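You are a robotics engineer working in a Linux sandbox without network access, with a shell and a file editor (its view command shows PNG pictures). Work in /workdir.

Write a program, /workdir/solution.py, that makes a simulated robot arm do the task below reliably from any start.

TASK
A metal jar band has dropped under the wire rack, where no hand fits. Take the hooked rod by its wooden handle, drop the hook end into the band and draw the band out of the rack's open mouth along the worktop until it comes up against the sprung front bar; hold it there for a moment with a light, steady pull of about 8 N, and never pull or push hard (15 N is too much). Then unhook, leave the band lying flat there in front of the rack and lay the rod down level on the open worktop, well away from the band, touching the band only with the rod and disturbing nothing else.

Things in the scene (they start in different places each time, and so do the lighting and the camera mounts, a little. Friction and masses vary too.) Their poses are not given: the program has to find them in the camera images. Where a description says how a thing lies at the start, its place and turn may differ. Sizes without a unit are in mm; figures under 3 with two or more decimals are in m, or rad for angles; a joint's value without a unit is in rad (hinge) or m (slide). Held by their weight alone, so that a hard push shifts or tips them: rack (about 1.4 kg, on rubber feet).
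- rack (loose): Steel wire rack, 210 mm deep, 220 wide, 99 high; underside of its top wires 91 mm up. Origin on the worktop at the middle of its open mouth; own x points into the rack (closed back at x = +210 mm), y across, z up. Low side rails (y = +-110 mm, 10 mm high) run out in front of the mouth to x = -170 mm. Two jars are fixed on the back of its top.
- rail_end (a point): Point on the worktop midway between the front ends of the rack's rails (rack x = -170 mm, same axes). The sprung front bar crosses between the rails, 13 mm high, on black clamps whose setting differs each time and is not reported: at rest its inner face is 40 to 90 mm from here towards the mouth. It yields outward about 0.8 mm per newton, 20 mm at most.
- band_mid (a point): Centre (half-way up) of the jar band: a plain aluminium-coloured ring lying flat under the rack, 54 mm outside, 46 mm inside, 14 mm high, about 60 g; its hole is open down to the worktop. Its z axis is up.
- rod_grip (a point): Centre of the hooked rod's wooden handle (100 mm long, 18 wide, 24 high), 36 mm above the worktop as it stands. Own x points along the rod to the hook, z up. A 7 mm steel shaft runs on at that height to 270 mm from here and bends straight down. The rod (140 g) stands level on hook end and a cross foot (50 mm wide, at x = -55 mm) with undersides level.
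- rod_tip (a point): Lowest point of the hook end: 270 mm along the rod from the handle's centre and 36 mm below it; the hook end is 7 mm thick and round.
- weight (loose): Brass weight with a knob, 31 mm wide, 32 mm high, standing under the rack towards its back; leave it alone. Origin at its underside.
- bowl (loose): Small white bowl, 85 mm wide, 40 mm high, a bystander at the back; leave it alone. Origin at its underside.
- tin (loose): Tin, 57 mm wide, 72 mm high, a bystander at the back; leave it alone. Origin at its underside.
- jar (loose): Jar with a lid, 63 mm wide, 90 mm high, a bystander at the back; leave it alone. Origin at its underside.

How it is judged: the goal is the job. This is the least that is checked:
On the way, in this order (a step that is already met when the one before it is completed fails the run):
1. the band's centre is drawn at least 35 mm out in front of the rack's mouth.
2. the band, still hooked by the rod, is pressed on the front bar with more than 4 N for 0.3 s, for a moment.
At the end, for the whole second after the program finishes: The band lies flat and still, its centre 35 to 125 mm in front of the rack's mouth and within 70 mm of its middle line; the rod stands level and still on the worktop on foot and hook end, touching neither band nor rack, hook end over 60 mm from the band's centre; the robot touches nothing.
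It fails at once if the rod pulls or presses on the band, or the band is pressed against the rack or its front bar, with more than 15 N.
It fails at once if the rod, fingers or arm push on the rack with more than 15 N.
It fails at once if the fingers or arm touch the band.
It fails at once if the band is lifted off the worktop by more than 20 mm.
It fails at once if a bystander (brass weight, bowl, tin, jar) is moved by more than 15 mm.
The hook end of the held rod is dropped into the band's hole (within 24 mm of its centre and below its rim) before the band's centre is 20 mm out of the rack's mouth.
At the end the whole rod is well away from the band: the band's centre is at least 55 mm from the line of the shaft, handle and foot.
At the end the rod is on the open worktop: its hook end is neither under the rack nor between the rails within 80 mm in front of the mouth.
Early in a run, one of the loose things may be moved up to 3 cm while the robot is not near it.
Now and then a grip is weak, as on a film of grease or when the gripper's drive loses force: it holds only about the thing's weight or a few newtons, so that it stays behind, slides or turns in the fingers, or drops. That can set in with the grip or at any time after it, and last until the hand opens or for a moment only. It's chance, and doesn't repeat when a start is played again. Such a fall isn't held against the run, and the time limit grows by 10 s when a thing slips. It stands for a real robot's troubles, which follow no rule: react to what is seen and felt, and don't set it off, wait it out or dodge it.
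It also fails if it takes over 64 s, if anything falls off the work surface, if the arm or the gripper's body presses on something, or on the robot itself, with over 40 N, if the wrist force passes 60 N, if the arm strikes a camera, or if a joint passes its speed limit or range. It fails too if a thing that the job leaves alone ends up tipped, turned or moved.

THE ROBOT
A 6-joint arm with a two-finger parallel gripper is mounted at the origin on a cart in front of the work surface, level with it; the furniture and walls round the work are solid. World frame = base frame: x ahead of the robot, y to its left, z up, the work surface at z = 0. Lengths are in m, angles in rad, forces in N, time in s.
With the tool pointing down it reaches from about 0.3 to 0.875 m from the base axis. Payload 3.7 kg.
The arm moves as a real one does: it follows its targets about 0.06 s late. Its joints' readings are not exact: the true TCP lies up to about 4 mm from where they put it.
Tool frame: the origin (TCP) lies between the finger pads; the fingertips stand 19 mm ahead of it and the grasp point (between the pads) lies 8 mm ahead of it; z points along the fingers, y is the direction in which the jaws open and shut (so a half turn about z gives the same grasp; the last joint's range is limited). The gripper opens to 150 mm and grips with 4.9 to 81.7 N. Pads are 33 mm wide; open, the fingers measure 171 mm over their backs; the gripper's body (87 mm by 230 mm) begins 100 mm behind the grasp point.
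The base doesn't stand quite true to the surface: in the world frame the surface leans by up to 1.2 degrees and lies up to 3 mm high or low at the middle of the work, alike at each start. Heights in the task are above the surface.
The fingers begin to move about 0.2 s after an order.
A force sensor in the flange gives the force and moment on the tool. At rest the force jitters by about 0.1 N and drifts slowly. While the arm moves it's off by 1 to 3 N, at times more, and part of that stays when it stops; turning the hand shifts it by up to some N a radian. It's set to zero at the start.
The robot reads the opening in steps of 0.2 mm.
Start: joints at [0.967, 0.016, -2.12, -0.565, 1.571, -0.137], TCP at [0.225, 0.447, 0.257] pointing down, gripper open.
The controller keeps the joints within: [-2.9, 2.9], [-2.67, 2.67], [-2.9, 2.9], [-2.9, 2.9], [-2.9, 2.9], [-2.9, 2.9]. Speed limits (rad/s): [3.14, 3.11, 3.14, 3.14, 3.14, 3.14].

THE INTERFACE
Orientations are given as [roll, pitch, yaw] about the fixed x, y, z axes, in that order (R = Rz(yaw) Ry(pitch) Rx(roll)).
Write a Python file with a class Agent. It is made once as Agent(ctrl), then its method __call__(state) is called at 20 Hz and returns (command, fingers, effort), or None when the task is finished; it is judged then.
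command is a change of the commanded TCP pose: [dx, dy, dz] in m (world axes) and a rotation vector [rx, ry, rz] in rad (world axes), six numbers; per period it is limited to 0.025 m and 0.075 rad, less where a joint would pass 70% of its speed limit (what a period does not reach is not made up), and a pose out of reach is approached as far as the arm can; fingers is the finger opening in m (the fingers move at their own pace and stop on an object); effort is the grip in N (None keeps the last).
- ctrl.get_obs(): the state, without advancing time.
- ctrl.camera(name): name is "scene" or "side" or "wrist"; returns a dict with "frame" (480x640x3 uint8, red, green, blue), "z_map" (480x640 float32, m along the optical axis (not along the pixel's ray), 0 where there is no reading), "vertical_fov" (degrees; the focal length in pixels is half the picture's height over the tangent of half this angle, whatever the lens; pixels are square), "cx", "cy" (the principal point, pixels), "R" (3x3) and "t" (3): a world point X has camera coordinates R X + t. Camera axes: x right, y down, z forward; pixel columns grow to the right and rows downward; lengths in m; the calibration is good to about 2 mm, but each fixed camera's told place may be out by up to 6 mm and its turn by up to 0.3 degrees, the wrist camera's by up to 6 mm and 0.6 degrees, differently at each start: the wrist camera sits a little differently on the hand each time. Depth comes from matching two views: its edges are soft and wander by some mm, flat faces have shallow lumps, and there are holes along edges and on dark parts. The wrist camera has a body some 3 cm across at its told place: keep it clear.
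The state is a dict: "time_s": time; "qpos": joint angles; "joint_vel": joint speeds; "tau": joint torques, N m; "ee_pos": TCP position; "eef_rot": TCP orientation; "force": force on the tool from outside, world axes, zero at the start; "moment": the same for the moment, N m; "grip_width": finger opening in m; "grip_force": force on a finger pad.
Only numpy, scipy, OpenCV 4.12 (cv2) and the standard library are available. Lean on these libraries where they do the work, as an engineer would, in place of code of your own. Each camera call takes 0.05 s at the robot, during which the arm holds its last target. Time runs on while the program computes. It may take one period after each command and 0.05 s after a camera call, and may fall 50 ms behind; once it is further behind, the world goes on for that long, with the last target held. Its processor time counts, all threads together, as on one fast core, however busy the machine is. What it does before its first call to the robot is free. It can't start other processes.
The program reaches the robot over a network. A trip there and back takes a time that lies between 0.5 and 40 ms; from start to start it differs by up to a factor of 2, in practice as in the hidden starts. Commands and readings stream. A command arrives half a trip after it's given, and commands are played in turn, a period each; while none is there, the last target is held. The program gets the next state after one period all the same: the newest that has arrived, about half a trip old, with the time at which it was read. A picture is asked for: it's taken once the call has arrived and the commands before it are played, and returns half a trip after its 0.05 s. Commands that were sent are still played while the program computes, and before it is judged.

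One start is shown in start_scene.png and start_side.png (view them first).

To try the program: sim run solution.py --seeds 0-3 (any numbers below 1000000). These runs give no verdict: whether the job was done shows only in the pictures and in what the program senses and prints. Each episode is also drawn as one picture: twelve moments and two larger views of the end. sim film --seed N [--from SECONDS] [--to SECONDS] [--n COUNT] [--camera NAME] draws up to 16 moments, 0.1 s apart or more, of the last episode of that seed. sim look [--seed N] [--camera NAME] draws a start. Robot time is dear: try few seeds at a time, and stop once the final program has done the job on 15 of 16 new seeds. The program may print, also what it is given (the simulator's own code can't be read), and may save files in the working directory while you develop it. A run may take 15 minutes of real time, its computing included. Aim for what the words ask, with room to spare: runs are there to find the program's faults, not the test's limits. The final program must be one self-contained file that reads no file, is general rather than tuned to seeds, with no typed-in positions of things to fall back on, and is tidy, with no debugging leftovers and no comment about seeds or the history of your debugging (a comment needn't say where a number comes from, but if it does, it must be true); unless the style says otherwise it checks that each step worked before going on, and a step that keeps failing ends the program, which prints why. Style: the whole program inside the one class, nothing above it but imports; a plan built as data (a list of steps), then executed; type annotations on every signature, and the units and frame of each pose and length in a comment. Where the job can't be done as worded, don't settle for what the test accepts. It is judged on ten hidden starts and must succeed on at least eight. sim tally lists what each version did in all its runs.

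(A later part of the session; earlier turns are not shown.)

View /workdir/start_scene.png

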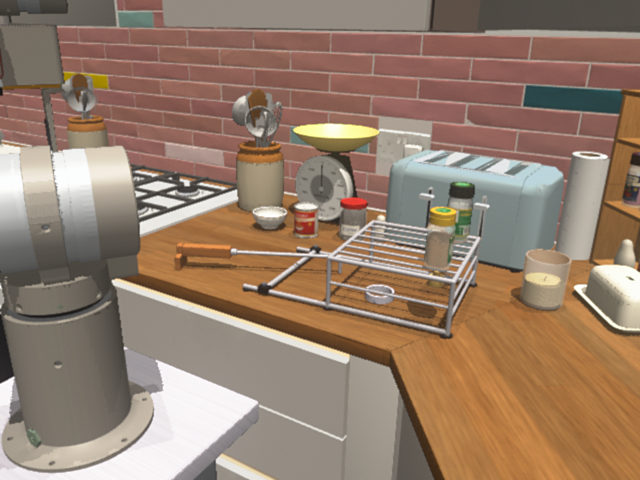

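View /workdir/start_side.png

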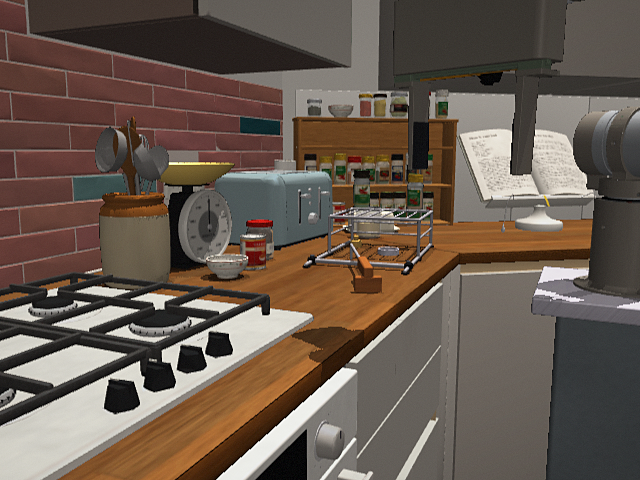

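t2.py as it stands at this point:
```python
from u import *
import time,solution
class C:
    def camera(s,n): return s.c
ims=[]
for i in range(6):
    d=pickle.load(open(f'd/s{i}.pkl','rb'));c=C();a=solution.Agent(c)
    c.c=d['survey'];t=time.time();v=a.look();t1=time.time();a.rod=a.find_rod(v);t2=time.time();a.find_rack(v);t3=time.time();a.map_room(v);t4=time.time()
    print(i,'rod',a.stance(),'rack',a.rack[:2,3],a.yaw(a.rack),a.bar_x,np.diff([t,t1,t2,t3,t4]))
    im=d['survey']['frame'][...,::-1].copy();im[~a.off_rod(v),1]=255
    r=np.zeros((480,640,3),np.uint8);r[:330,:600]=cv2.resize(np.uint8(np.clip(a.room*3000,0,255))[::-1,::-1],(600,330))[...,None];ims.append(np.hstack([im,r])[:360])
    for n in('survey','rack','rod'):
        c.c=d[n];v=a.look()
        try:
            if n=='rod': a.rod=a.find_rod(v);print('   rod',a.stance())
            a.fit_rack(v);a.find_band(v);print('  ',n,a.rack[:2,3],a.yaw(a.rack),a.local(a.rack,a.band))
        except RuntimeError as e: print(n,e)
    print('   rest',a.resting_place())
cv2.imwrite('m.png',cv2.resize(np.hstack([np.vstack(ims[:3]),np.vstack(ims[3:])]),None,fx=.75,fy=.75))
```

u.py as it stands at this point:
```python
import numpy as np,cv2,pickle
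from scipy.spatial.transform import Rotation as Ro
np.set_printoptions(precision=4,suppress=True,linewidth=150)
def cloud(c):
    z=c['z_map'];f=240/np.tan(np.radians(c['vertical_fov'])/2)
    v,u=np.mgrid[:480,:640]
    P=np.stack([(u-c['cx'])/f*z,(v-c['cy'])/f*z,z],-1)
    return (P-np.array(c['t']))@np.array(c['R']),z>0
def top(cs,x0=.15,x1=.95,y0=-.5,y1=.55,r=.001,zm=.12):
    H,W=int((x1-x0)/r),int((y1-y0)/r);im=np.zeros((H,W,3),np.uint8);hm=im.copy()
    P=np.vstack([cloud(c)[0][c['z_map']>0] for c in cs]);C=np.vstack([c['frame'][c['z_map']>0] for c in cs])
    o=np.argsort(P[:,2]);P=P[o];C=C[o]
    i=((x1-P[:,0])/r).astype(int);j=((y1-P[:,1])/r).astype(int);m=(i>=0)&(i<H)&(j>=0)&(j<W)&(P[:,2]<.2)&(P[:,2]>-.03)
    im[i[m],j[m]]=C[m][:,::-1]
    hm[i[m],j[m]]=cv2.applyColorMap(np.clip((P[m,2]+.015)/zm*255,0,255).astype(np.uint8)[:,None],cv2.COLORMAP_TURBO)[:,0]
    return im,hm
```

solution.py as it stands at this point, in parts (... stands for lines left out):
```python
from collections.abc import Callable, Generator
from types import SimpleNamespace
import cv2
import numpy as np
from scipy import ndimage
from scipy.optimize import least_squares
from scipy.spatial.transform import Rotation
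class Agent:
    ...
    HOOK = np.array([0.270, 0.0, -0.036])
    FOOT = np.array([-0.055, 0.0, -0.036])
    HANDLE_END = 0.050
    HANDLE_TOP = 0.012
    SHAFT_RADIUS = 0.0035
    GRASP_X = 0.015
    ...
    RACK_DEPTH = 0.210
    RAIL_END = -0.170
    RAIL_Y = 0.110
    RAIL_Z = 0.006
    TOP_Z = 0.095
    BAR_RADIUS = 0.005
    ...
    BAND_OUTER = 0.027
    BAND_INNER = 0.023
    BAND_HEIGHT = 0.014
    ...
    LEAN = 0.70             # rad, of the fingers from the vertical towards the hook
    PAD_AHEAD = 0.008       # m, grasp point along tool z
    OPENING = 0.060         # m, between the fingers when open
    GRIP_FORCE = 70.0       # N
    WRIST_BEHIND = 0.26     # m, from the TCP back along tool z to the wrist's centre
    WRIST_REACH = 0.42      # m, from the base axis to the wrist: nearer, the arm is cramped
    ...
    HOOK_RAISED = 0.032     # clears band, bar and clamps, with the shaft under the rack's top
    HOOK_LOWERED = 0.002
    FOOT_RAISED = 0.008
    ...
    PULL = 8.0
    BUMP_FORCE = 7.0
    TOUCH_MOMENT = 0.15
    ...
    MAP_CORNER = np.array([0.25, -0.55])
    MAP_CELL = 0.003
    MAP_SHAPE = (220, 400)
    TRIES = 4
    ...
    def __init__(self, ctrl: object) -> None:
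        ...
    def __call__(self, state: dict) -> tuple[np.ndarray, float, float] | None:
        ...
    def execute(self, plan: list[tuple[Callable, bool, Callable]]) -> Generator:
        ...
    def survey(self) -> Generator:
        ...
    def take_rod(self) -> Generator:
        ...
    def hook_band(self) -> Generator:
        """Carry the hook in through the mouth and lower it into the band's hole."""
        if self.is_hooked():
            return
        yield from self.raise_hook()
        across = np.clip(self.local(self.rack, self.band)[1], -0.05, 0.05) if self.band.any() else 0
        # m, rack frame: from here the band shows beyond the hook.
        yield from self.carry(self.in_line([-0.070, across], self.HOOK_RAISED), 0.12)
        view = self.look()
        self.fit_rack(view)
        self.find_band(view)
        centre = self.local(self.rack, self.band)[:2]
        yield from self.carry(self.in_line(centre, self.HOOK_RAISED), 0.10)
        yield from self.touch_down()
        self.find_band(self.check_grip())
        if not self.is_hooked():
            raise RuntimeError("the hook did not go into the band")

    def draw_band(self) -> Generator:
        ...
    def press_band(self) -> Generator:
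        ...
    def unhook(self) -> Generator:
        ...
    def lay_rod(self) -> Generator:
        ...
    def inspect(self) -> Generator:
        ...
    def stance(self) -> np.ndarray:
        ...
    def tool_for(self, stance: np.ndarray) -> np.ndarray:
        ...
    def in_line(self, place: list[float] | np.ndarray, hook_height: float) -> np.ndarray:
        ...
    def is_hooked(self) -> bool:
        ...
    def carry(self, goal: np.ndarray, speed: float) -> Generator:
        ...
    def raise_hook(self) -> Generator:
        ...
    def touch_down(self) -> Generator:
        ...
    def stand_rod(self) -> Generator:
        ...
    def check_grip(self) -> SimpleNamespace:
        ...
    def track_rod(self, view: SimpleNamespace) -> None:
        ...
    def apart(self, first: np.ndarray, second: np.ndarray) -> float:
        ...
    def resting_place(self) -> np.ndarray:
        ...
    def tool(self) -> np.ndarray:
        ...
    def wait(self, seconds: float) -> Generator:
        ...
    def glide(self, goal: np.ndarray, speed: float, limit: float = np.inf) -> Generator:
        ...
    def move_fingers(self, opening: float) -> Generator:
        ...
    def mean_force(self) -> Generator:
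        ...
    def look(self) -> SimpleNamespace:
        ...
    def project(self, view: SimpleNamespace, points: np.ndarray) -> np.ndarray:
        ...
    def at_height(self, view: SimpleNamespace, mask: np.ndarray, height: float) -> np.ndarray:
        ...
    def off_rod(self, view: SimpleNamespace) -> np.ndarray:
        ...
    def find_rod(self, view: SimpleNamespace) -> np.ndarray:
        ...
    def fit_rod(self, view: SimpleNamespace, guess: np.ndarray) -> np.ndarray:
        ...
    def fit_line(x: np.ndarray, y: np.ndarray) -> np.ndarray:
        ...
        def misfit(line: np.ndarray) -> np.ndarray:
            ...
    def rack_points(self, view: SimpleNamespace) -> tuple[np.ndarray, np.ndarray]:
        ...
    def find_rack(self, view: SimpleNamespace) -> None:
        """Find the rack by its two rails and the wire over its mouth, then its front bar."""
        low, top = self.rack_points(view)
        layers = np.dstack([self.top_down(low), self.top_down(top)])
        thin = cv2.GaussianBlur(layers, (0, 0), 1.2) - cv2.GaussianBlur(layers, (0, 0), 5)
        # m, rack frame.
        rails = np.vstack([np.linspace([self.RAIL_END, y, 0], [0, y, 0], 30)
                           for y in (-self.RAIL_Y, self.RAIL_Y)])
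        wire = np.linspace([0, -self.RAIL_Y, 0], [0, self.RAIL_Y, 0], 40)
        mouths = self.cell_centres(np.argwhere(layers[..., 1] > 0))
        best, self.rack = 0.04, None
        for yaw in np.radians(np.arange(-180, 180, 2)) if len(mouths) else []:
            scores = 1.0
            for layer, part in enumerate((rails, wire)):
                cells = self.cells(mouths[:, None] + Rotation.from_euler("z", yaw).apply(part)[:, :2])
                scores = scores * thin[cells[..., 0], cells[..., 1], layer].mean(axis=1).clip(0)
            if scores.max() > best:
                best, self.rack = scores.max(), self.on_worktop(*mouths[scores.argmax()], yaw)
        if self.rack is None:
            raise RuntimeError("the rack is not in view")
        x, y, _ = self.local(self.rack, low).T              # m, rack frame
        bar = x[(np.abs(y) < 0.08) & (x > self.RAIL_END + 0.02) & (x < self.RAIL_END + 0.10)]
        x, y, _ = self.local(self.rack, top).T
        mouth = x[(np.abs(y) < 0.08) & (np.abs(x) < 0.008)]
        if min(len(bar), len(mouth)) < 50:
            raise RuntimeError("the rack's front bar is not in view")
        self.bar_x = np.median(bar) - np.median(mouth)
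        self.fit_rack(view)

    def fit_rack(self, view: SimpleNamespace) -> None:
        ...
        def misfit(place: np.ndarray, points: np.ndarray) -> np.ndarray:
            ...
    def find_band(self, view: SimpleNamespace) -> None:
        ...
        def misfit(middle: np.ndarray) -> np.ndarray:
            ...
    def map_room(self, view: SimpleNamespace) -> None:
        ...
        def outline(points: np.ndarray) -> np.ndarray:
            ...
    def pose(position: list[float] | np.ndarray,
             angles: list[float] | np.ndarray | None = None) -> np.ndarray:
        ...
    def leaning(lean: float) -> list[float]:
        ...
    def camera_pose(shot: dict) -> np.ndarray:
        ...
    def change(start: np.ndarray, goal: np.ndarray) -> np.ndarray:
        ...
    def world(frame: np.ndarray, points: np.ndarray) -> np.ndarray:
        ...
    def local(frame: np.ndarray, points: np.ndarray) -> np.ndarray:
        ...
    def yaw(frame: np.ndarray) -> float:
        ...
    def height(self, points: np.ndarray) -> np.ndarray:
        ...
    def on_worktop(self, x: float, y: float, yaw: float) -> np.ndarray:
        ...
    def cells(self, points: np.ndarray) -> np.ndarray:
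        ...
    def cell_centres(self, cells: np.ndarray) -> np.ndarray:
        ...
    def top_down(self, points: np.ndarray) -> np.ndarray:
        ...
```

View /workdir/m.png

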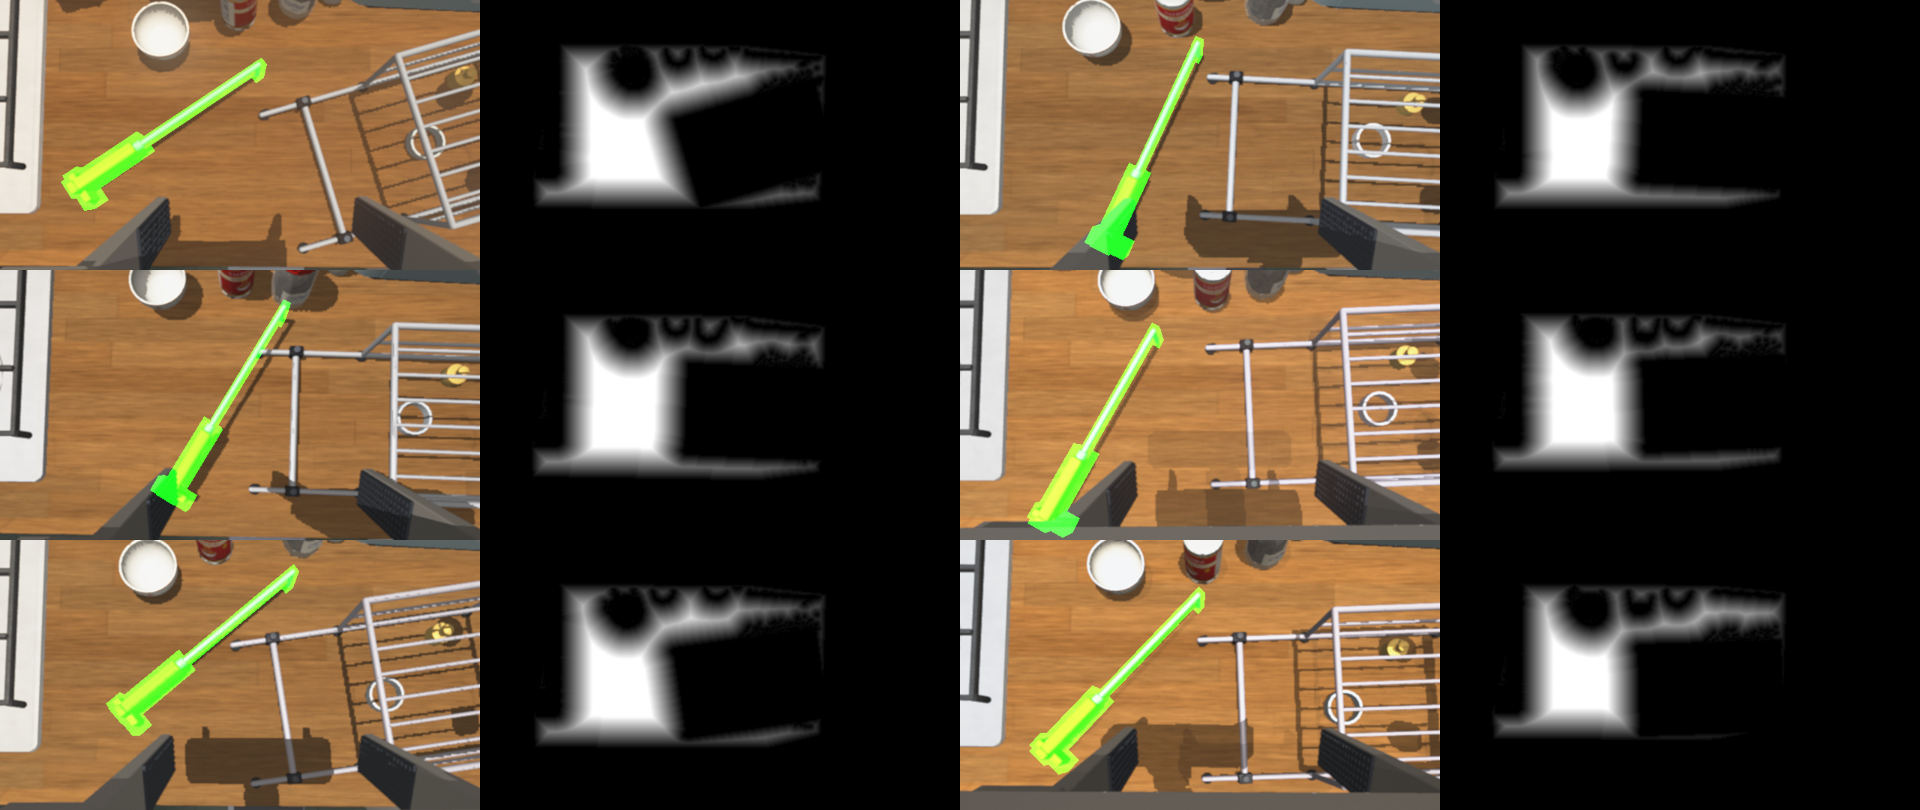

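```bash
cd /workdir; python3 - <<'E'
s=open('solution.py').read()
s=s.replace('''        wire = np.linspace([0, -self.RAIL_Y, 0], [0, self.RAIL_Y, 0], 40)
''','''        front = np.linspace([0, -self.RAIL_Y, 0], [0, self.RAIL_Y, 0], 40)
        sides = np.vstack([np.linspace([0.01, y, 0], [0.10, y, 0], 15)
                           for y in (-self.RAIL_Y, self.RAIL_Y)])
''').replace("in enumerate((rails, wire)):","in ((0, rails), (1, front), (1, sides)):").replace("best, self.rack = 0.04, None","best, self.rack = 0.005, None")
s=s.replace("by its two rails and the wire over its mouth,","by its two rails and the frame of its top,")
s=s.replace('''        across = np.clip(self.local(self.rack, self.band)[1], -0.05, 0.05) if self.band.any() else 0
''','').replace("[-0.070, across]","[-0.070, 0]")
open('solution.py','w').write(s)
E
sed 's/^        if self.rack is None:/        print("best",best)\n&/' solution.py > /tmp/solution.py; cp u.py t2.py /tmp; python3 /tmp/t2.py | grep -E "best|^[0-9]"
cat > wrap.txt <<'E'

import pickle, os, time as _t
np.set_printoptions(precision=4,suppress=True,linewidth=170)
_A=Agent
class Agent(_A):
    def __init__(s,c):
        class C:
            def camera(_,n):
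                r=c.camera(n); s.shots.append((s.state['time_s'],r)); return r
        s.shots=[];s.log=[];s.ev=[];s.tag=''
        super().__init__(C())
    def note(s,*a): s.ev.append('%.2f '%s.state['time_s']+' '.join(map(str,a)))
    def __call__(s,st):
        try: r=super().__call__(st)
        except Exception:
            import traceback; print(traceback.format_exc()); r=None
        s.log.append((s.tag,st,r,s.stance()))
        if r is None: pickle.dump((s.shots,s.log,s.ev),open('/workdir/d/r_%d.pkl'%(s.log[0][1]['qpos'].sum()*1e9%1e8),'wb'))
        return r
    def track_rod(s,v):
        b=s.held;super().track_rod(v);s.note('held d=%.1f'%(0 if b is None else 1000*s.apart(b,s.held)),s.world(s.held,s.HOOK),s.stance(),s.state['grip_force'],s.state['grip_width'])
    def find_band(s,v):
        super().find_band(v);s.note('band',s.local(s.rack,s.band),'hook',s.local(s.rack,np.r_[s.stance()[:2],0]),'bar',round(s.bar_x,4))
    def find_rod(s,v):
        r=super().find_rod(v);s.note('rod',r[:3,3],s.yaw(r),s.height(s.world(r,np.array([s.HOOK,s.FOOT]))));return r
def _w(n):
    def f(s,*a):
        o=s.tag;s.tag=n;s.note('>',n)
        try: return (yield from getattr(_A,n)(s,*a))
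        finally: s.tag=o;s.note('<',n,s.stance())
    f.__name__=n;setattr(Agent,n,f)
for _n in 'survey take_rod hook_band draw_band press_band unhook lay_rod inspect touch_down stand_rod'.split(): _w(_n)
E
cat > go.sh <<'E'
cd /workdir; cat solution.py wrap.txt $2 > dev.py
for s in $1; do rm -f d/r_*; sim run dev.py --seeds $s; mv d/r_*.pkl d/run$s.pkl; done
E
cat > ev.py <<'E'
from u import *
import sys
sh,log,ev=pickle.load(open(f'd/run{sys.argv[1]}.pkl','rb'));print('\n'.join(ev))
for tag,st,r,sn in log:
    if tag in sys.argv[2:]: print(tag,'%.2f'%st['time_s'],sn,st['force'].round(2),st['moment'].round(3))
E
bash go.sh 1; python3 ev.py 1 touch_down press_band
```

```text
best 0.06214695
0 rod [ 0.6608  0.0921 -0.9742 -0.0005 -0.    ] rack [ 0.5365 -0.108 ] -1.289518319444792 -0.10202484756401552 [0.0121 0.0323 0.1379 0.0276]
best 0.080868244
1 rod [ 0.7033  0.0551 -0.5426 -0.0008  0.0005] rack [ 0.5328 -0.0708] -1.6075653499286617 -0.10671432254063516 [0.0099 0.0285 0.1488 0.0268]
best 0.07060559
2 rod [ 0.7093  0.0438 -0.8683 -0.0004 -0.0001] rack [ 0.5262 -0.0528] -1.4235008446850248 -0.10799310647921992 [0.0081 0.0292 0.156  0.0254]
best 0.06589289
3 rod [ 0.693   0.1254 -0.4235 -0.0002 -0.0005] rack [ 0.5374 -0.0591] -1.6218558137129206 -0.1293448018915057 [0.0087 0.0225 0.1479 0.0262]
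best 0.09842236
4 rod [ 0.6703  0.1907 -0.5044 -0.0005 -0.0006] rack [ 0.5531 -0.065 ] -1.5312148600415392 -0.10807301387408756 [0.0095 0.029  0.1548 0.0248]
best 0.044050876
5 rod [ 0.6765  0.1237 -0.7575  0.0002 -0.0011] rack [ 0.5149 -0.0522] -1.5360292662508266 -0.10743812623165483 [0.0072 0.0315 0.1385 0.0243]
seed 1: stopped at 42.25 s: the program stopped with an error, or used up its computing time (42.25 s, 0.23 s of it while the program computed)
  peaks (forces smoothed over 0.04 s; joint_speed as a share of its limit): {'wrist_N': 7.5, 'joint_speed': 0.49}
  printed:
    Traceback (most recent call last):
      File "/workdir/dev.py", line 682, in __call__
        if r is None: pickle.dump((s.shots,s.log,s.ev),open('/workdir/d/r_%d.pkl'%(s.log[0][1]['qpos'].sum()*1e9%1e8),'wb'))
                      ~~~~~~~~~~~^^^^^^^^^^^^^^^^^^^^^^^^^^^^^^^^^^^^^^^^^^^^^^^^^^^^^^^^^^^^^^^^^^^^^^^^^^^^^^^^^^^^^^^^^^^
    OSError: [Errno 27] File too large
    23.2 s, press_band: no steady pull built up against the bar
    30.2 s, press_band: no steady pull built up against the bar
    36.3 s, press_band: no steady pull built up against the bar
    42.2 s, press_band: no steady pull built up against the bar
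    Giving up: press_band failed 4 times.
seed 1 drawn, picture: /workdir/pics/film_8_1.png
1 run
Traceback (most recent call last):
  File "/workdir/ev.py", line 3, in <module>
    sh,log,ev=pickle.load(open(f'd/run{sys.argv[1]}.pkl','rb'));print('\n'.join(ev))
              ~~~~~~~~~~~^^^^^^^^^^^^^^^^^^^^^^^^^^^^^^^^^^^^^^
_pickle.UnpicklingError: pickle data was truncated
```

View /workdir/pics/film_8_1.png

```bash
cd /workdir; ls -la d/run1.pkl; sim film --seed 1 --from 14 --to 24 --n 12 --camera wrist
```

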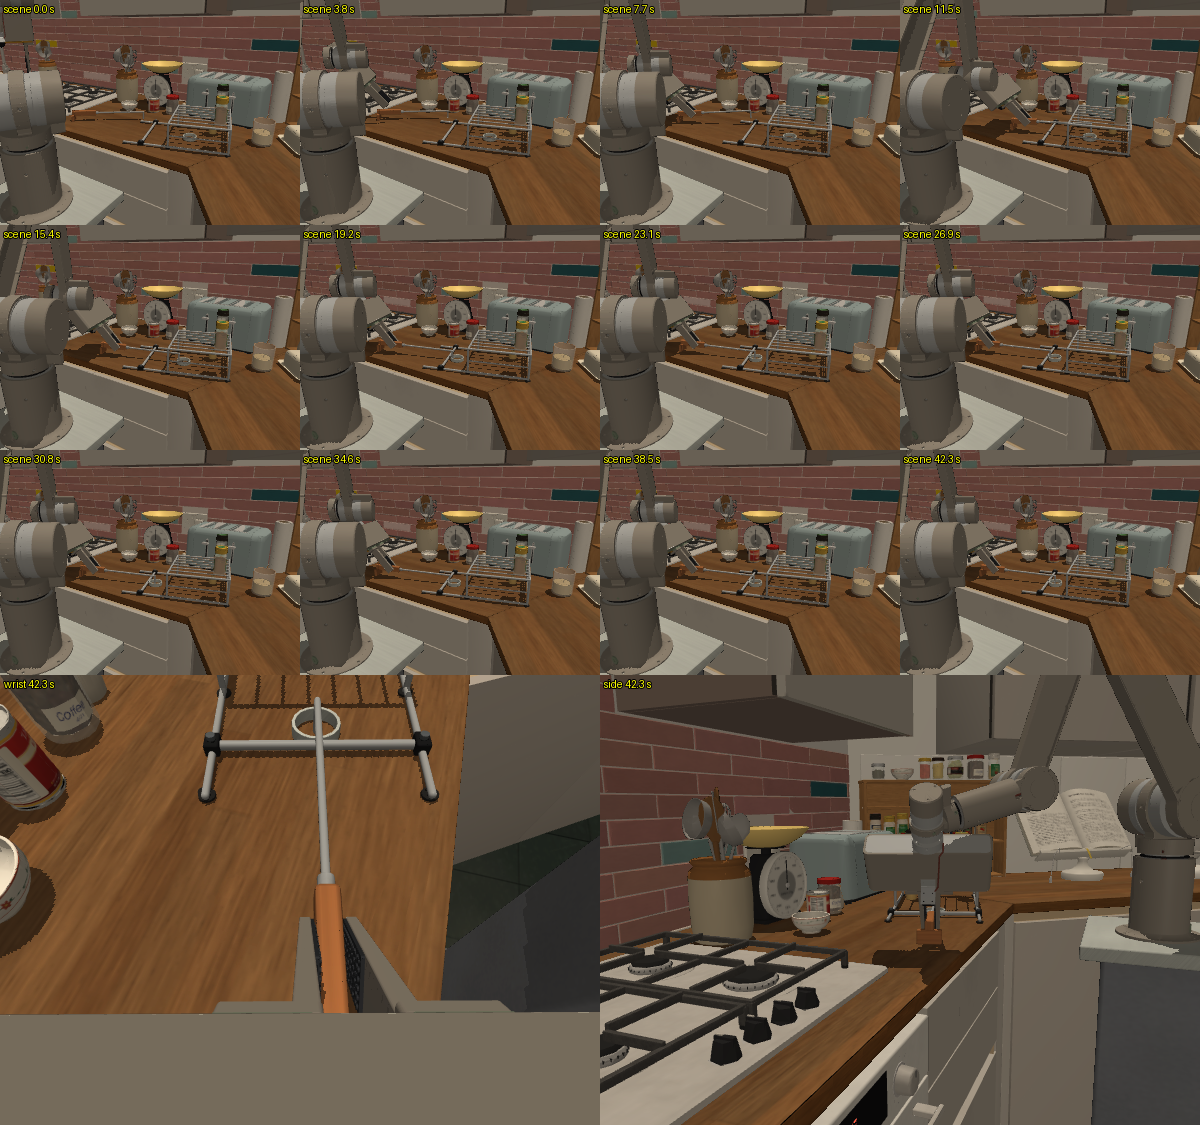

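```text
-rw-r--r-- 1 agent agent 67108864 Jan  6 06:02 d/run1.pkl
picture: /workdir/pics/part_0_1.png
```

View /workdir/pics/part_0_1.png

```bash
cd /workdir; python3 - <<'E'
import re
s=open('wrap.txt').read()
s=re.sub(r"        if r is None: pickle.*\n","""        if r is None:
            pickle.dump((None,s.log,s.ev),open('/workdir/d/cur/log.pkl','wb'))
            for t,x in s.shots: pickle.dump(x,open('/workdir/d/cur/%05.2f.pkl'%t,'wb'))
""",s)
open('wrap.txt','w').write(s)
E
cat > go.sh <<'E'
cd /workdir; cat solution.py wrap.txt $2 > dev.py
for s in $1; do rm -rf d/cur d/run$s; mkdir d/cur; sim run dev.py --seeds $s | grep -v '^1 run'; mv d/cur d/run$s; done
E
rm d/run1.pkl; sed -i 's#}.pkl#}/log.pkl#' ev.py; echo "Agent.TRIES=1" > x.txt; bash go.sh 1 x.txt; python3 ev.py 1 touch_down press_band
```

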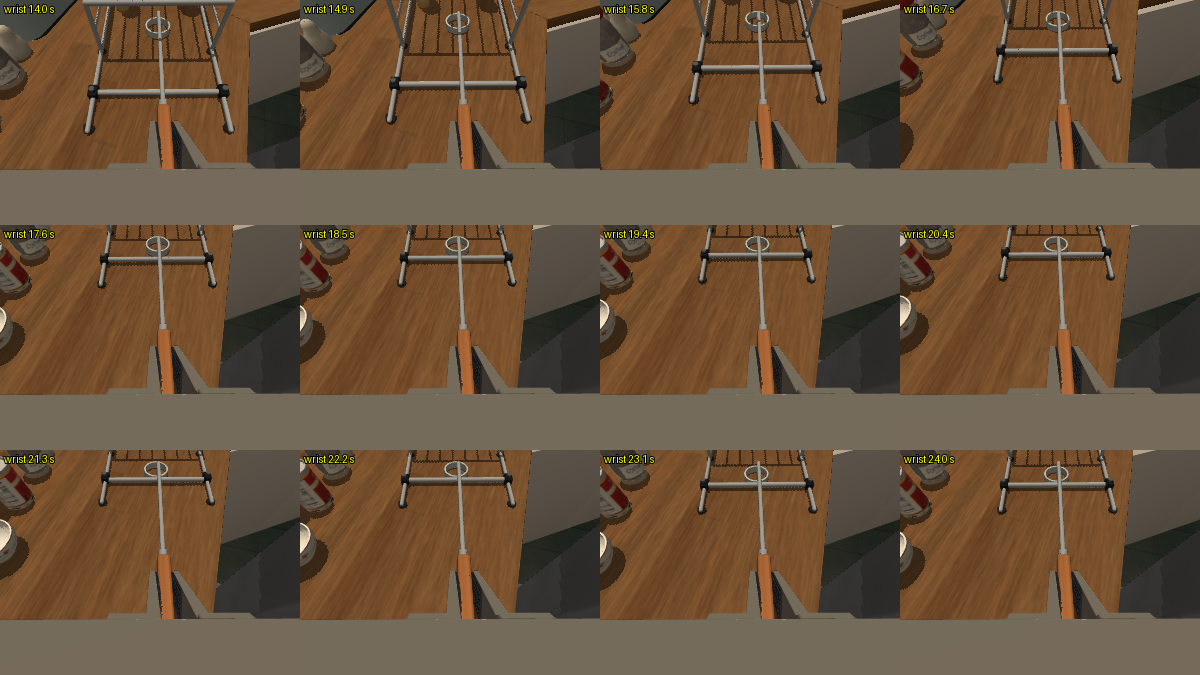

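```text
seed 1: ran (24.6 s, 0.23 s of it while the program computed)
  peaks (forces smoothed over 0.04 s; joint_speed as a share of its limit): {'wrist_N': 7.49, 'joint_speed': 0.49}
  printed:
    23.2 s, press_band: no steady pull built up against the bar
    Giving up: press_band failed 1 times.
seed 1 drawn, picture: /workdir/pics/film_9_1.png
0.00 > survey
1.90 rod [0.4859 0.327  0.0366] -0.9716486421757012 [-0.0003 -0.0006]
1.90 < survey [ 0.6379  0.1038 -0.9716 -0.0003 -0.0006]
1.90 > take_rod
3.98 rod [0.514  0.3189 0.0358] -0.9780252098657549 [-0.0007  0.0015]
4.53 rod [0.5136 0.3187 0.0347] -0.9742729774158864 [-0.     -0.0001]
6.09 held d=0.0 [ 0.1725 -0.0054  0.2015] [ 0.6701  0.0983 -0.9653 -0.0003  0.0008] 70.00015139579773 0.017794
6.09 < take_rod [ 0.6701  0.0983 -0.9653 -0.0003  0.0008]
6.09 > hook_band
6.84 held d=1.3 [ 0.1726 -0.0044  0.2015] [ 0.6696  0.0987 -0.9712  0.0327  0.0084] 69.99975442886353 0.017794
7.39 held d=0.6 [ 0.173  -0.0045  0.2017] [ 0.6319  0.0632 -1.0511  0.033   0.0084] 69.99932885169983 0.017794
7.95 held d=1.3 [ 0.1726 -0.0057  0.2016] [ 0.594   0.0301 -1.1247  0.0315  0.0078] 69.99976873397827 0.017794
8.50 held d=0.6 [ 0.1726 -0.0051  0.2016] [ 0.5544 -0.0055 -1.2151  0.0319  0.008 ] 70.00009417533875 0.017794
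9.06 held d=0.8 [ 0.1726 -0.0043  0.2015] [ 0.5159 -0.0405 -1.2973  0.0321  0.0083] 69.99942541122437 0.017794
9.06 band [ 0.0637 -0.0052  0.007 ] hook [-0.0776 -0.0064 -0.0008] bar -0.1018
9.82 held d=0.6 [ 0.173  -0.0048  0.2017] [ 0.5295 -0.0855 -1.2923  0.0309  0.0065] 69.99972224235535 0.017794
10.52 held d=0.9 [ 0.1726 -0.0052  0.2015] [ 0.5434 -0.1299 -1.2886  0.0318  0.0084] 69.99985456466675 0.017794
11.27 held d=0.6 [ 0.1731 -0.0051  0.2016] [ 0.5564 -0.1762 -1.2902  0.032   0.0074] 69.99981880187988 0.017794
11.27 > touch_down
13.93 < touch_down [ 0.5566 -0.1763 -1.2902 -0.0002  0.0079]
13.93 held d=0.9 [ 0.1729 -0.0048  0.2012] [ 0.5562 -0.176  -1.2932 -0.0004  0.008 ] 69.99946117401123 0.017794
13.93 band [ 0.0612 -0.0041  0.0082] hook [ 0.0637 -0.0051 -0.0013] bar -0.1018
13.93 < hook_band [ 0.5562 -0.176  -1.2932 -0.0004  0.008 ]
13.93 > draw_band
14.47 held d=0.5 [ 0.1726 -0.005   0.2015] [ 0.5558 -0.1758 -1.2917  0.0007  0.0075] 69.99989032745361 0.017794
15.53 held d=0.2 [ 0.1727 -0.0048  0.2014] [ 0.5434 -0.1279 -1.2904  0.0024  0.0084] 70.0000262260437 0.017794
16.58 held d=0.2 [ 0.1727 -0.005   0.2014] [ 0.5297 -0.0816 -1.2904  0.0017  0.0081] 69.99992251396179 0.017794
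17.63 held d=0.6 [ 0.1728 -0.0048  0.2014] [ 0.5163 -0.0345 -1.2932  0.0023  0.0079] 69.99972224235535 0.017794
17.63 band [-0.0593 -0.0039  0.0073] hook [-0.0833 -0.0043 -0.0008] bar -0.1018
17.63 < draw_band [ 0.5163 -0.0345 -1.2932  0.0023  0.008 ]
17.63 > press_band
23.25 held d=1.7 [ 0.1724 -0.0059  0.2016] [ 0.5173 -0.0335 -1.2852  0.0016  0.0087] 70.00011205673218 0.017794
23.25 < press_band [ 0.5173 -0.0335 -1.2852  0.0016  0.0087]
touch_down 11.27 [ 0.5564 -0.1762 -1.2902  0.032   0.0074] [-10.36   8.8   -5.26] [ 0.996  0.216 -0.171]
touch_down 11.38 [ 0.5566 -0.176  -1.2897  0.0321  0.0075] [-9.99  8.57 -5.08] [ 0.989  0.225 -0.193]
touch_down 11.43 [ 0.557  -0.1755 -1.2887  0.0315  0.0076] [-10.13   8.83  -5.36] [ 0.983  0.222 -0.177]
touch_down 11.47 [ 0.5572 -0.1749 -1.2879  0.0296  0.0077] [-10.19   8.46  -5.14] [ 1.007  0.219 -0.171]
touch_down 11.53 [ 0.5572 -0.1748 -1.2877  0.0273  0.0078] [-10.22   8.37  -5.02] [ 0.977  0.218 -0.16 ]
touch_down 11.57 [ 0.5571 -0.175  -1.2881  0.0251  0.0078] [-10.26   8.53  -4.78] [ 0.979  0.21  -0.184]
touch_down 11.62 [ 0.5568 -0.1754 -1.2888  0.0233  0.0078] [-10.43   8.27  -4.89] [ 0.955  0.216 -0.187]
touch_down 11.68 [ 0.5566 -0.1759 -1.2895  0.0225  0.0078] [-10.24   8.    -4.79] [ 0.961  0.205 -0.189]
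touch_down 11.72 [ 0.5565 -0.176  -1.2898  0.0224  0.0078] [-10.35   8.34  -4.69] [ 0.942  0.193 -0.186]
touch_down 11.78 [ 0.5565 -0.176  -1.2898  0.0223  0.0077] [-10.22   8.75  -4.88] [ 0.978  0.209 -0.173]
touch_down 11.82 [ 0.5565 -0.176  -1.2898  0.0223  0.0077] [-10.36   8.43  -4.95] [ 0.958  0.213 -0.195]
touch_down 11.88 [ 0.5565 -0.1759 -1.2897  0.0222  0.0077] [-10.59   8.58  -4.92] [ 0.965  0.212 -0.187]
touch_down 11.93 [ 0.5567 -0.1757 -1.2894  0.0217  0.0078] [-10.23   8.6   -4.66] [ 0.963  0.204 -0.171]
touch_down 11.97 [ 0.5568 -0.1756 -1.2893  0.0212  0.0079] [-10.35   8.27  -4.7 ] [ 0.955  0.201 -0.161]
touch_down 12.03 [ 0.5567 -0.1757 -1.2895  0.0206  0.0079] [-9.95  8.23 -4.77] [ 0.946  0.2   -0.184]
touch_down 12.07 [ 0.5567 -0.1758 -1.2896  0.02    0.0079] [-10.15   8.51  -4.89] [ 0.941  0.211 -0.187]
touch_down 12.12 [ 0.5566 -0.1758 -1.2897  0.0194  0.0079] [-9.91  8.33 -4.77] [ 0.944  0.211 -0.177]
touch_down 12.18 [ 0.5566 -0.1759 -1.2897  0.0188  0.0079] [-10.5    8.47  -4.63] [ 0.942  0.205 -0.181]
touch_down 12.22 [ 0.5566 -0.1759 -1.2898  0.0182  0.0079] [-10.34   8.62  -4.1 ] [ 0.959  0.212 -0.187]
touch_down 12.28 [ 0.5566 -0.1759 -1.2898  0.0176  0.008 ] [-10.31   8.6   -4.54] [ 0.946  0.22  -0.188]
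touch_down 12.32 [ 0.5566 -0.1759 -1.2899  0.0171  0.008 ] [-10.05   8.53  -4.37] [ 0.929  0.205 -0.186]
touch_down 12.38 [ 0.5566 -0.1759 -1.2899  0.0165  0.008 ] [-10.43   8.34  -4.5 ] [ 0.935  0.214 -0.175]
touch_down 12.43 [ 0.5567 -0.1759 -1.2899  0.0159  0.008 ] [-10.47   8.47  -4.  ] [ 0.921  0.202 -0.181]
touch_down 12.47 [ 0.5567 -0.1759 -1.2899  0.0153  0.0081] [-10.54   8.59  -3.97] [ 0.913  0.203 -0.176]
touch_down 12.53 [ 0.5567 -0.1759 -1.2899  0.0148  0.0081] [-10.52   8.59  -3.8 ] [ 0.918  0.191 -0.193]
touch_down 12.57 [ 0.5567 -0.1759 -1.2899  0.0142  0.0081] [-10.43   8.85  -3.65] [ 0.909  0.214 -0.176]
touch_down 12.62 [ 0.5567 -0.1759 -1.2899  0.0136  0.0081] [-10.41   8.94  -3.87] [ 0.915  0.202 -0.186]
touch_down 12.68 [ 0.5567 -0.1759 -1.2899  0.013   0.0082] [-10.27   9.11  -3.41] [ 0.898  0.19  -0.169]
touch_down 12.72 [ 0.5567 -0.1759 -1.2899  0.0124  0.0081] [-10.68   8.67  -3.82] [ 0.9    0.202 -0.187]
touch_down 12.78 [ 0.5566 -0.1759 -1.2899  0.0117  0.008 ] [-10.69   8.83  -3.86] [ 0.92   0.196 -0.182]
touch_down 12.82 [ 0.5566 -0.176  -1.29    0.011   0.0079] [-10.67   9.03  -3.92] [ 0.917  0.192 -0.171]
touch_down 12.88 [ 0.5565 -0.176  -1.29    0.0104  0.0079] [-10.29   8.98  -4.18] [ 0.905  0.217 -0.174]
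touch_down 12.93 [ 0.5565 -0.176  -1.2899  0.0097  0.0078] [-10.13   8.62  -3.92] [ 0.91   0.197 -0.178]
touch_down 12.97 [ 0.5565 -0.176  -1.29    0.0091  0.0078] [-10.02   8.61  -4.09] [ 0.902  0.196 -0.17 ]
touch_down 13.03 [ 0.5565 -0.176  -1.29    0.0085  0.0078] [-10.61   8.68  -3.81] [ 0.901  0.204 -0.193]
touch_down 13.07 [ 0.5565 -0.176  -1.29    0.0079  0.0078] [-10.43   9.06  -3.88] [ 0.897  0.199 -0.175]
touch_down 13.12 [ 0.5565 -0.176  -1.2899  0.0072  0.0077] [-10.08   8.92  -3.77] [ 0.901  0.195 -0.175]
touch_down 13.18 [ 0.5565 -0.176  -1.29    0.0066  0.0077] [-10.44   8.71  -4.01] [ 0.902  0.197 -0.175]
touch_down 13.22 [ 0.5564 -0.176  -1.29    0.006   0.0077] [-10.32   8.54  -4.06] [ 0.907  0.204 -0.176]
touch_down 13.28 [ 0.5565 -0.176  -1.29    0.0054  0.0077] [-10.35   8.77  -4.01] [ 0.887  0.22  -0.186]
touch_down 13.32 [ 0.5565 -0.1761 -1.2901  0.0048  0.0077] [-10.01   8.94  -4.13] [ 0.903  0.196 -0.174]
touch_down 13.38 [ 0.5565 -0.1761 -1.2901  0.0042  0.0077] [-10.18   8.97  -3.8 ] [ 0.877  0.2   -0.193]
touch_down 13.43 [ 0.5564 -0.1761 -1.2901  0.0036  0.0077] [-10.02   8.56  -4.14] [ 0.888  0.184 -0.175]
touch_down 13.47 [ 0.5565 -0.176  -1.29    0.003   0.0077] [-10.45   8.67  -3.68] [ 0.887  0.197 -0.188]
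touch_down 13.53 [ 0.5564 -0.176  -1.2901  0.0024  0.0077] [-10.06   8.84  -4.1 ] [ 0.877  0.207 -0.179]
touch_down 13.57 [ 0.5564 -0.1761 -1.2901  0.0018  0.0077] [-10.33   8.69  -3.83] [ 0.879  0.212 -0.17 ]
touch_down 13.62 [ 0.5564 -0.1761 -1.2901  0.0012  0.0077] [-9.83  8.76 -3.91] [ 0.893  0.202 -0.183]
touch_down 13.68 [ 0.5564 -0.1761 -1.29    0.0006  0.0077] [-10.2    8.56  -3.88] [ 0.864  0.199 -0.188]
touch_down 13.72 [ 0.5565 -0.1761 -1.2901  0.0002  0.0078] [-10.35   9.04  -3.77] [ 0.702  0.153 -0.192]
touch_down 13.78 [ 0.5566 -0.1762 -1.2901 -0.0001  0.0079] [-10.04   9.1   -3.42] [ 0.553  0.12  -0.183]
touch_down 13.82 [ 0.5566 -0.1763 -1.2903 -0.0001  0.0079] [-10.07   9.15  -3.57] [ 0.568  0.098 -0.152]
touch_down 13.88 [ 0.5566 -0.1763 -1.2903 -0.0002  0.0079] [-9.89  8.81 -3.14] [ 0.499  0.071 -0.157]
press_band 17.63 [ 0.5163 -0.0345 -1.2932  0.0023  0.008 ] [-10.     8.13  -4.37] [ 0.884  0.209 -0.174]
press_band 17.79 [ 0.5163 -0.0346 -1.2933  0.0023  0.008 ] [-9.99  8.18 -4.4 ] [ 0.885  0.193 -0.183]
press_band 17.84 [ 0.5163 -0.0346 -1.2935  0.0023  0.008 ] [-10.12   8.45  -4.28] [ 0.881  0.208 -0.176]
press_band 17.89 [ 0.5163 -0.0347 -1.2936  0.0023  0.008 ] [-10.13   8.28  -4.  ] [ 0.902  0.206 -0.169]
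press_band 17.94 [ 0.5163 -0.0347 -1.2937  0.0023  0.008 ] [-10.04   8.27  -4.07] [ 0.874  0.192 -0.179]
press_band 17.99 [ 0.5162 -0.0348 -1.2938  0.0023  0.008 ] [-10.16   8.32  -4.42] [ 0.897  0.192 -0.175]
press_band 18.04 [ 0.5162 -0.0349 -1.2939  0.0023  0.0079] [-10.27   8.36  -4.35] [ 0.878  0.186 -0.192]
press_band 18.09 [ 0.5161 -0.0349 -1.294   0.0022  0.0079] [-9.8   8.09 -3.91] [ 0.883  0.195 -0.174]
press_band 18.14 [ 0.5156 -0.0352 -1.2947  0.0021  0.0077] [-9.82  7.95 -4.24] [ 0.873  0.171 -0.176]
press_band 18.19 [ 0.5151 -0.0353 -1.2953  0.0019  0.0074] [-9.91  7.87 -3.82] [ 0.866  0.206 -0.171]
press_band 18.24 [ 0.5148 -0.0349 -1.2955  0.0018  0.0073] [-9.95  8.03 -3.85] [ 0.89   0.2   -0.176]
press_band 18.29 [ 0.5148 -0.0343 -1.2954  0.0018  0.0073] [-9.87  7.81 -4.46] [ 0.884  0.194 -0.173]
press_band 18.34 [ 0.5148 -0.0336 -1.2951  0.0019  0.0074] [-9.78  8.09 -4.05] [ 0.867  0.195 -0.18 ]
press_band 18.39 [ 0.5149 -0.0329 -1.2949  0.002   0.0076] [-9.7   7.85 -4.41] [ 0.88   0.182 -0.183]
press_band 18.44 [ 0.5148 -0.0322 -1.2946  0.0021  0.0076] [-10.42   8.16  -3.89] [ 0.896  0.188 -0.191]
press_band 18.49 [ 0.5148 -0.0316 -1.2944  0.0021  0.0077] [-10.68   8.1   -4.11] [ 0.891  0.201 -0.185]
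press_band 18.54 [ 0.5147 -0.031  -1.2943  0.0021  0.0077] [-10.44   7.98  -4.12] [ 0.889  0.2   -0.177]
press_band 18.59 [ 0.5146 -0.0304 -1.2942  0.0021  0.0078] [-10.31   8.18  -4.67] [ 0.877  0.202 -0.191]
press_band 18.64 [ 0.5144 -0.0299 -1.2941  0.0021  0.0078] [-9.86  7.74 -4.19] [ 0.883  0.184 -0.175]
press_band 18.69 [ 0.5143 -0.0294 -1.294   0.0022  0.0078] [-9.65  7.7  -4.44] [ 0.879  0.187 -0.166]
press_band 18.74 [ 0.5142 -0.0288 -1.294   0.0022  0.0078] [-10.13   7.72  -4.44] [ 0.894  0.186 -0.182]
press_band 18.79 [ 0.5141 -0.0284 -1.294   0.0022  0.0078] [-10.18   7.83  -4.56] [ 0.888  0.179 -0.177]
press_band 18.84 [ 0.5139 -0.0279 -1.294   0.0022  0.0078] [-10.11   8.    -4.46] [ 0.887  0.189 -0.177]
press_band 18.89 [ 0.5138 -0.0274 -1.294   0.0022  0.0078] [-10.14   7.56  -4.3 ] [ 0.874  0.192 -0.162]
press_band 18.94 [ 0.5137 -0.0269 -1.294   0.0022  0.0078] [-10.01   7.3   -4.36] [ 0.877  0.194 -0.185]
press_band 18.99 [ 0.5135 -0.0264 -1.2939  0.0022  0.0078] [-9.9   7.7  -4.45] [ 0.876  0.196 -0.164]
press_band 19.04 [ 0.5134 -0.0259 -1.294   0.0022  0.0078] [-10.09   7.27  -4.63] [ 0.894  0.203 -0.189]
press_band 19.09 [ 0.5133 -0.0254 -1.2939  0.0022  0.0078] [-10.01   7.3   -4.55] [ 0.887  0.202 -0.168]
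press_band 19.14 [ 0.5131 -0.025  -1.2939  0.0022  0.0078] [-9.98  7.25 -4.4 ] [ 0.873  0.194 -0.175]
press_band 19.19 [ 0.513  -0.0245 -1.294   0.0022  0.0078] [-10.1    7.63  -4.39] [ 0.872  0.18  -0.175]
press_band 19.24 [ 0.5128 -0.024  -1.294   0.0022  0.0078] [-9.77  7.88 -4.25] [ 0.884  0.192 -0.169]
press_band 19.29 [ 0.5127 -0.0235 -1.294   0.0022  0.0078] [-9.62  7.79 -4.85] [ 0.881  0.184 -0.171]
press_band 19.34 [ 0.5126 -0.023  -1.2939  0.0022  0.0078] [-9.93  7.9  -4.74] [ 0.898  0.188 -0.155]
press_band 19.39 [ 0.5124 -0.0225 -1.2939  0.0022  0.0078] [-9.48  7.48 -4.78] [ 0.882  0.198 -0.164]
press_band 19.44 [ 0.5123 -0.0221 -1.294   0.0022  0.0078] [-9.75  7.75 -4.75] [ 0.873  0.184 -0.168]
press_band 19.49 [ 0.5122 -0.0216 -1.294   0.0022  0.0078] [-9.76  7.54 -4.32] [ 0.863  0.19  -0.157]
press_band 19.54 [ 0.512  -0.0211 -1.294   0.0022  0.0078] [-10.08   6.93  -4.62] [ 0.852  0.181 -0.171]
press_band 19.59 [ 0.5119 -0.0207 -1.294   0.0022  0.0078] [-9.97  6.9  -4.67] [ 0.815  0.171 -0.184]
press_band 19.64 [ 0.5118 -0.0203 -1.2939  0.0023  0.0078] [-10.16   6.52  -4.32] [ 0.735  0.141 -0.167]
press_band 19.69 [ 0.5116 -0.0199 -1.294   0.0023  0.0078] [-10.15   6.33  -4.21] [ 0.69   0.132 -0.148]
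press_band 19.74 [ 0.5115 -0.0194 -1.2939  0.0023  0.0078] [-9.94  5.99 -4.54] [ 0.627  0.072 -0.104]
press_band 19.79 [ 0.5114 -0.019  -1.2939  0.0024  0.0078] [-9.23  5.61 -4.99] [ 0.576  0.04  -0.069]
press_band 19.84 [ 0.5113 -0.0186 -1.294   0.0024  0.0078] [-9.28  5.03 -4.85] [ 0.527  0.039 -0.062]
press_band 19.89 [ 0.5111 -0.0182 -1.294   0.0024  0.0078] [-9.03  5.16 -5.27] [ 0.451 -0.004 -0.035]
press_band 19.94 [ 0.511  -0.0177 -1.294   0.0024  0.0078] [-8.83  4.41 -5.11] [ 0.384 -0.036 -0.003]
press_band 19.99 [ 0.5109 -0.0173 -1.294   0.0024  0.0078] [-8.74  3.82 -5.14] [ 0.304 -0.078  0.011]
press_band 20.04 [ 0.5107 -0.0169 -1.294   0.0025  0.0078] [-8.9   3.53 -5.01] [ 0.248 -0.077  0.01 ]
press_band 20.09 [ 0.5106 -0.0165 -1.294   0.0025  0.0078] [-8.4   3.28 -5.61] [ 0.184 -0.103  0.009]
press_band 20.14 [ 0.5105 -0.0161 -1.294   0.0025  0.0077] [-8.52  2.91 -5.25] [ 0.108 -0.147  0.021]
press_band 20.19 [ 0.5104 -0.0159 -1.294   0.0025  0.0077] [-8.38  2.73 -5.45] [ 0.063 -0.148  0.031]
press_band 20.24 [ 0.5103 -0.0157 -1.294   0.0025  0.0077] [-8.22  2.24 -5.63] [ 0.058 -0.159  0.043]
press_band 20.29 [ 0.5103 -0.0155 -1.294   0.0025  0.0077] [-8.03  2.29 -5.8 ] [ 0.037 -0.169  0.057]
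press_band 20.34 [ 0.5102 -0.0153 -1.2941  0.0025  0.0077] [-7.85  2.13 -5.74] [ 0.031 -0.183  0.066]
press_band 20.39 [ 0.5102 -0.0152 -1.2941  0.0026  0.0077] [-7.56  1.84 -5.53] [ 0.015 -0.197  0.077]
press_band 20.44 [ 0.5101 -0.0151 -1.2941  0.0026  0.0077] [-7.48  1.9  -5.94] [ 0.008 -0.204  0.087]
press_band 20.49 [ 0.5101 -0.015  -1.2941  0.0026  0.0077] [-7.51  1.66 -5.86] [ 0.006 -0.211  0.091]
press_band 20.54 [ 0.51   -0.0149 -1.2941  0.0026  0.0077] [-7.47  1.56 -5.69] [-0.026 -0.21   0.122]
press_band 20.59 [ 0.51   -0.0148 -1.2942  0.0026  0.0076] [-7.73  1.54 -5.5 ] [ 0.04  -0.179  0.076]
press_band 20.64 [ 0.5099 -0.0146 -1.2942  0.0025  0.0076] [-8.09  2.4  -5.42] [ 0.034 -0.143  0.027]
press_band 20.69 [ 0.5099 -0.0145 -1.2942  0.0025  0.0076] [-8.08  1.76 -5.26] [ 0.038 -0.157  0.005]
press_band 20.74 [ 0.5098 -0.0143 -1.2942  0.0025  0.0076] [-8.07  1.88 -5.21] [ 0.022 -0.16   0.001]
press_band 20.79 [ 0.5098 -0.0142 -1.2942  0.0025  0.0076] [-8.07  1.92 -4.98] [-0.012 -0.169  0.011]
press_band 20.84 [ 0.5097 -0.0141 -1.2942  0.0025  0.0076] [-7.97  1.43 -5.24] [-0.013 -0.18   0.027]
press_band 20.89 [ 0.5097 -0.0139 -1.2942  0.0025  0.0076] [-8.11  1.31 -5.59] [-0.016 -0.184  0.04 ]
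press_band 20.94 [ 0.5097 -0.0139 -1.2941  0.0025  0.0076] [-7.87  1.38 -5.68] [-0.041 -0.187  0.025]
press_band 20.99 [ 0.5096 -0.0138 -1.2942  0.0025  0.0076] [-7.66  1.28 -5.76] [-0.046 -0.181  0.038]
press_band 21.04 [ 0.5096 -0.0138 -1.2942  0.0025  0.0076] [-8.1   1.19 -5.33] [-0.029 -0.197  0.036]
press_band 21.09 [ 0.5096 -0.0137 -1.2942  0.0026  0.0076] [-7.69  1.14 -5.58] [-0.057 -0.208  0.058]
press_band 21.14 [ 0.5096 -0.0136 -1.2942  0.0026  0.0076] [-7.72  0.91 -5.62] [-0.05  -0.193  0.052]
press_band 21.19 [ 0.5096 -0.0136 -1.2942  0.0026  0.0076] [-7.63  1.33 -5.47] [-0.033 -0.198  0.042]
press_band 21.24 [ 0.5095 -0.0135 -1.2943  0.0025  0.0076] [-7.79  1.83 -5.2 ] [ 0.021 -0.145 -0.003]
press_band 21.29 [ 0.5095 -0.0134 -1.2943  0.0024  0.0076] [-7.93  2.23 -5.09] [-0.001 -0.148 -0.027]
press_band 21.34 [ 0.5094 -0.0132 -1.2943  0.0025  0.0076] [-8.32  2.08 -5.48] [-0.004 -0.129 -0.03 ]
press_band 21.39 [ 0.5094 -0.0131 -1.2943  0.0025  0.0076] [-8.24  1.78 -5.25] [-0.023 -0.148 -0.022]
press_band 21.44 [ 0.5093 -0.0129 -1.2942  0.0026  0.0077] [-8.23  1.65 -5.32] [-0.038 -0.156 -0.004]
press_band 21.55 [ 0.5093 -0.0128 -1.2942  0.0026  0.0077] [-8.04  1.93 -5.14] [-0.042 -0.152 -0.016]
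press_band 21.60 [ 0.5093 -0.0128 -1.2942  0.0026  0.0077] [-8.2   1.61 -5.4 ] [-0.054 -0.161 -0.03 ]
press_band 21.65 [ 0.5093 -0.0128 -1.2942  0.0026  0.0077] [-8.16  1.83 -5.26] [-0.049 -0.143 -0.03 ]
press_band 21.70 [ 0.5094 -0.0127 -1.294   0.0026  0.0077] [-8.15  1.71 -5.07] [-0.053 -0.146 -0.068]
press_band 21.75 [ 0.5095 -0.0128 -1.2936  0.0026  0.0077] [-8.4   2.   -5.03] [-0.06  -0.071 -0.169]
press_band 21.80 [ 0.5097 -0.0132 -1.2935  0.0025  0.0077] [-8.47  2.63 -4.66] [-0.067 -0.06  -0.212]
press_band 21.85 [ 0.5098 -0.0136 -1.2935  0.0024  0.0077] [-8.73  3.13 -4.4 ] [-0.053 -0.03  -0.217]
press_band 21.90 [ 0.51   -0.0142 -1.2934  0.0023  0.0078] [-9.44  3.87 -4.19] [-0.014 -0.029 -0.24 ]
press_band 21.95 [ 0.5103 -0.0148 -1.2933  0.0022  0.0078] [-9.64  4.62 -4.61] [ 0.052  0.024 -0.318]
press_band 22.00 [ 0.5106 -0.0155 -1.2933  0.0021  0.0079] [-10.24   5.45  -4.33] [ 0.135  0.086 -0.406]
press_band 22.05 [ 0.511  -0.0163 -1.2932  0.002   0.008 ] [-9.71  6.26 -4.24] [ 0.341  0.103 -0.285]
press_band 22.10 [ 0.5113 -0.0171 -1.2932  0.0019  0.0081] [-9.97  8.04 -4.08] [ 0.601  0.127 -0.204]
press_band 22.15 [ 0.5116 -0.018  -1.2933  0.0018  0.0082] [-10.3    8.8   -4.46] [ 0.844  0.195 -0.184]
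press_band 22.20 [ 0.512  -0.0191 -1.2933  0.0018  0.0083] [-10.42   8.59  -4.16] [ 0.895  0.195 -0.193]
press_band 22.25 [ 0.5124 -0.0203 -1.2933  0.002   0.0083] [-9.75  8.83 -4.23] [ 0.884  0.2   -0.171]
press_band 22.30 [ 0.5127 -0.0216 -1.2934  0.0021  0.0084] [-10.07   8.86  -4.06] [ 0.873  0.191 -0.188]
press_band 22.35 [ 0.513  -0.0228 -1.2935  0.0022  0.0084] [-10.5    8.59  -3.91] [ 0.878  0.196 -0.179]
press_band 22.40 [ 0.5134 -0.024  -1.2936  0.0022  0.0085] [-10.64   9.23  -4.31] [ 0.887  0.195 -0.181]
press_band 22.45 [ 0.5138 -0.0251 -1.2937  0.0023  0.0086] [-10.33   8.7   -4.53] [ 0.88   0.196 -0.189]
press_band 22.50 [ 0.5141 -0.0262 -1.2937  0.0024  0.0087] [-10.81   8.72  -4.03] [ 0.883  0.194 -0.182]
press_band 22.55 [ 0.5144 -0.0272 -1.2938  0.0025  0.0088] [-10.43   8.86  -4.39] [ 0.878  0.192 -0.183]
press_band 22.60 [ 0.5148 -0.0282 -1.2938  0.0025  0.0089] [-10.54   9.53  -3.92] [ 0.869  0.202 -0.19 ]
press_band 22.65 [ 0.5151 -0.0291 -1.2938  0.0026  0.0089] [-10.82   8.67  -4.08] [ 0.885  0.183 -0.17 ]
press_band 22.70 [ 0.5154 -0.03   -1.2938  0.0026  0.0089] [-10.53   8.51  -4.29] [ 0.882  0.194 -0.177]
press_band 22.75 [ 0.5156 -0.0308 -1.2938  0.0025  0.0088] [-10.02   8.81  -4.43] [ 0.88   0.195 -0.183]
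press_band 22.80 [ 0.5157 -0.0316 -1.2938  0.0024  0.0087] [-10.44   9.17  -4.24] [ 0.88   0.2   -0.177]
press_band 22.85 [ 0.5159 -0.0323 -1.2937  0.0023  0.0086] [-9.9   8.79 -4.46] [ 0.879  0.197 -0.179]
press_band 22.90 [ 0.516  -0.0328 -1.2937  0.0022  0.0085] [-9.88  9.06 -4.04] [ 0.873  0.202 -0.184]
press_band 22.95 [ 0.5161 -0.0333 -1.2937  0.0022  0.0084] [-9.93  9.39 -3.74] [ 0.885  0.201 -0.188]
press_band 23.00 [ 0.5162 -0.0336 -1.2937  0.0021  0.0084] [-10.46   9.04  -4.  ] [ 0.887  0.2   -0.188]
press_band 23.05 [ 0.5162 -0.0338 -1.2937  0.0021  0.0084] [-10.52   9.44  -4.33] [ 0.876  0.184 -0.179]
press_band 23.10 [ 0.5162 -0.0339 -1.2937  0.0021  0.0084] [-10.57   9.24  -4.05] [ 0.865  0.196 -0.182]
press_band 23.15 [ 0.5162 -0.0339 -1.2937  0.0021  0.0083] [-10.82   9.28  -3.8 ] [ 0.86   0.193 -0.175]
press_band 23.20 [ 0.5163 -0.0339 -1.2937  0.0021  0.0084] [-10.48   9.46  -3.97] [ 0.872  0.191 -0.191]
```

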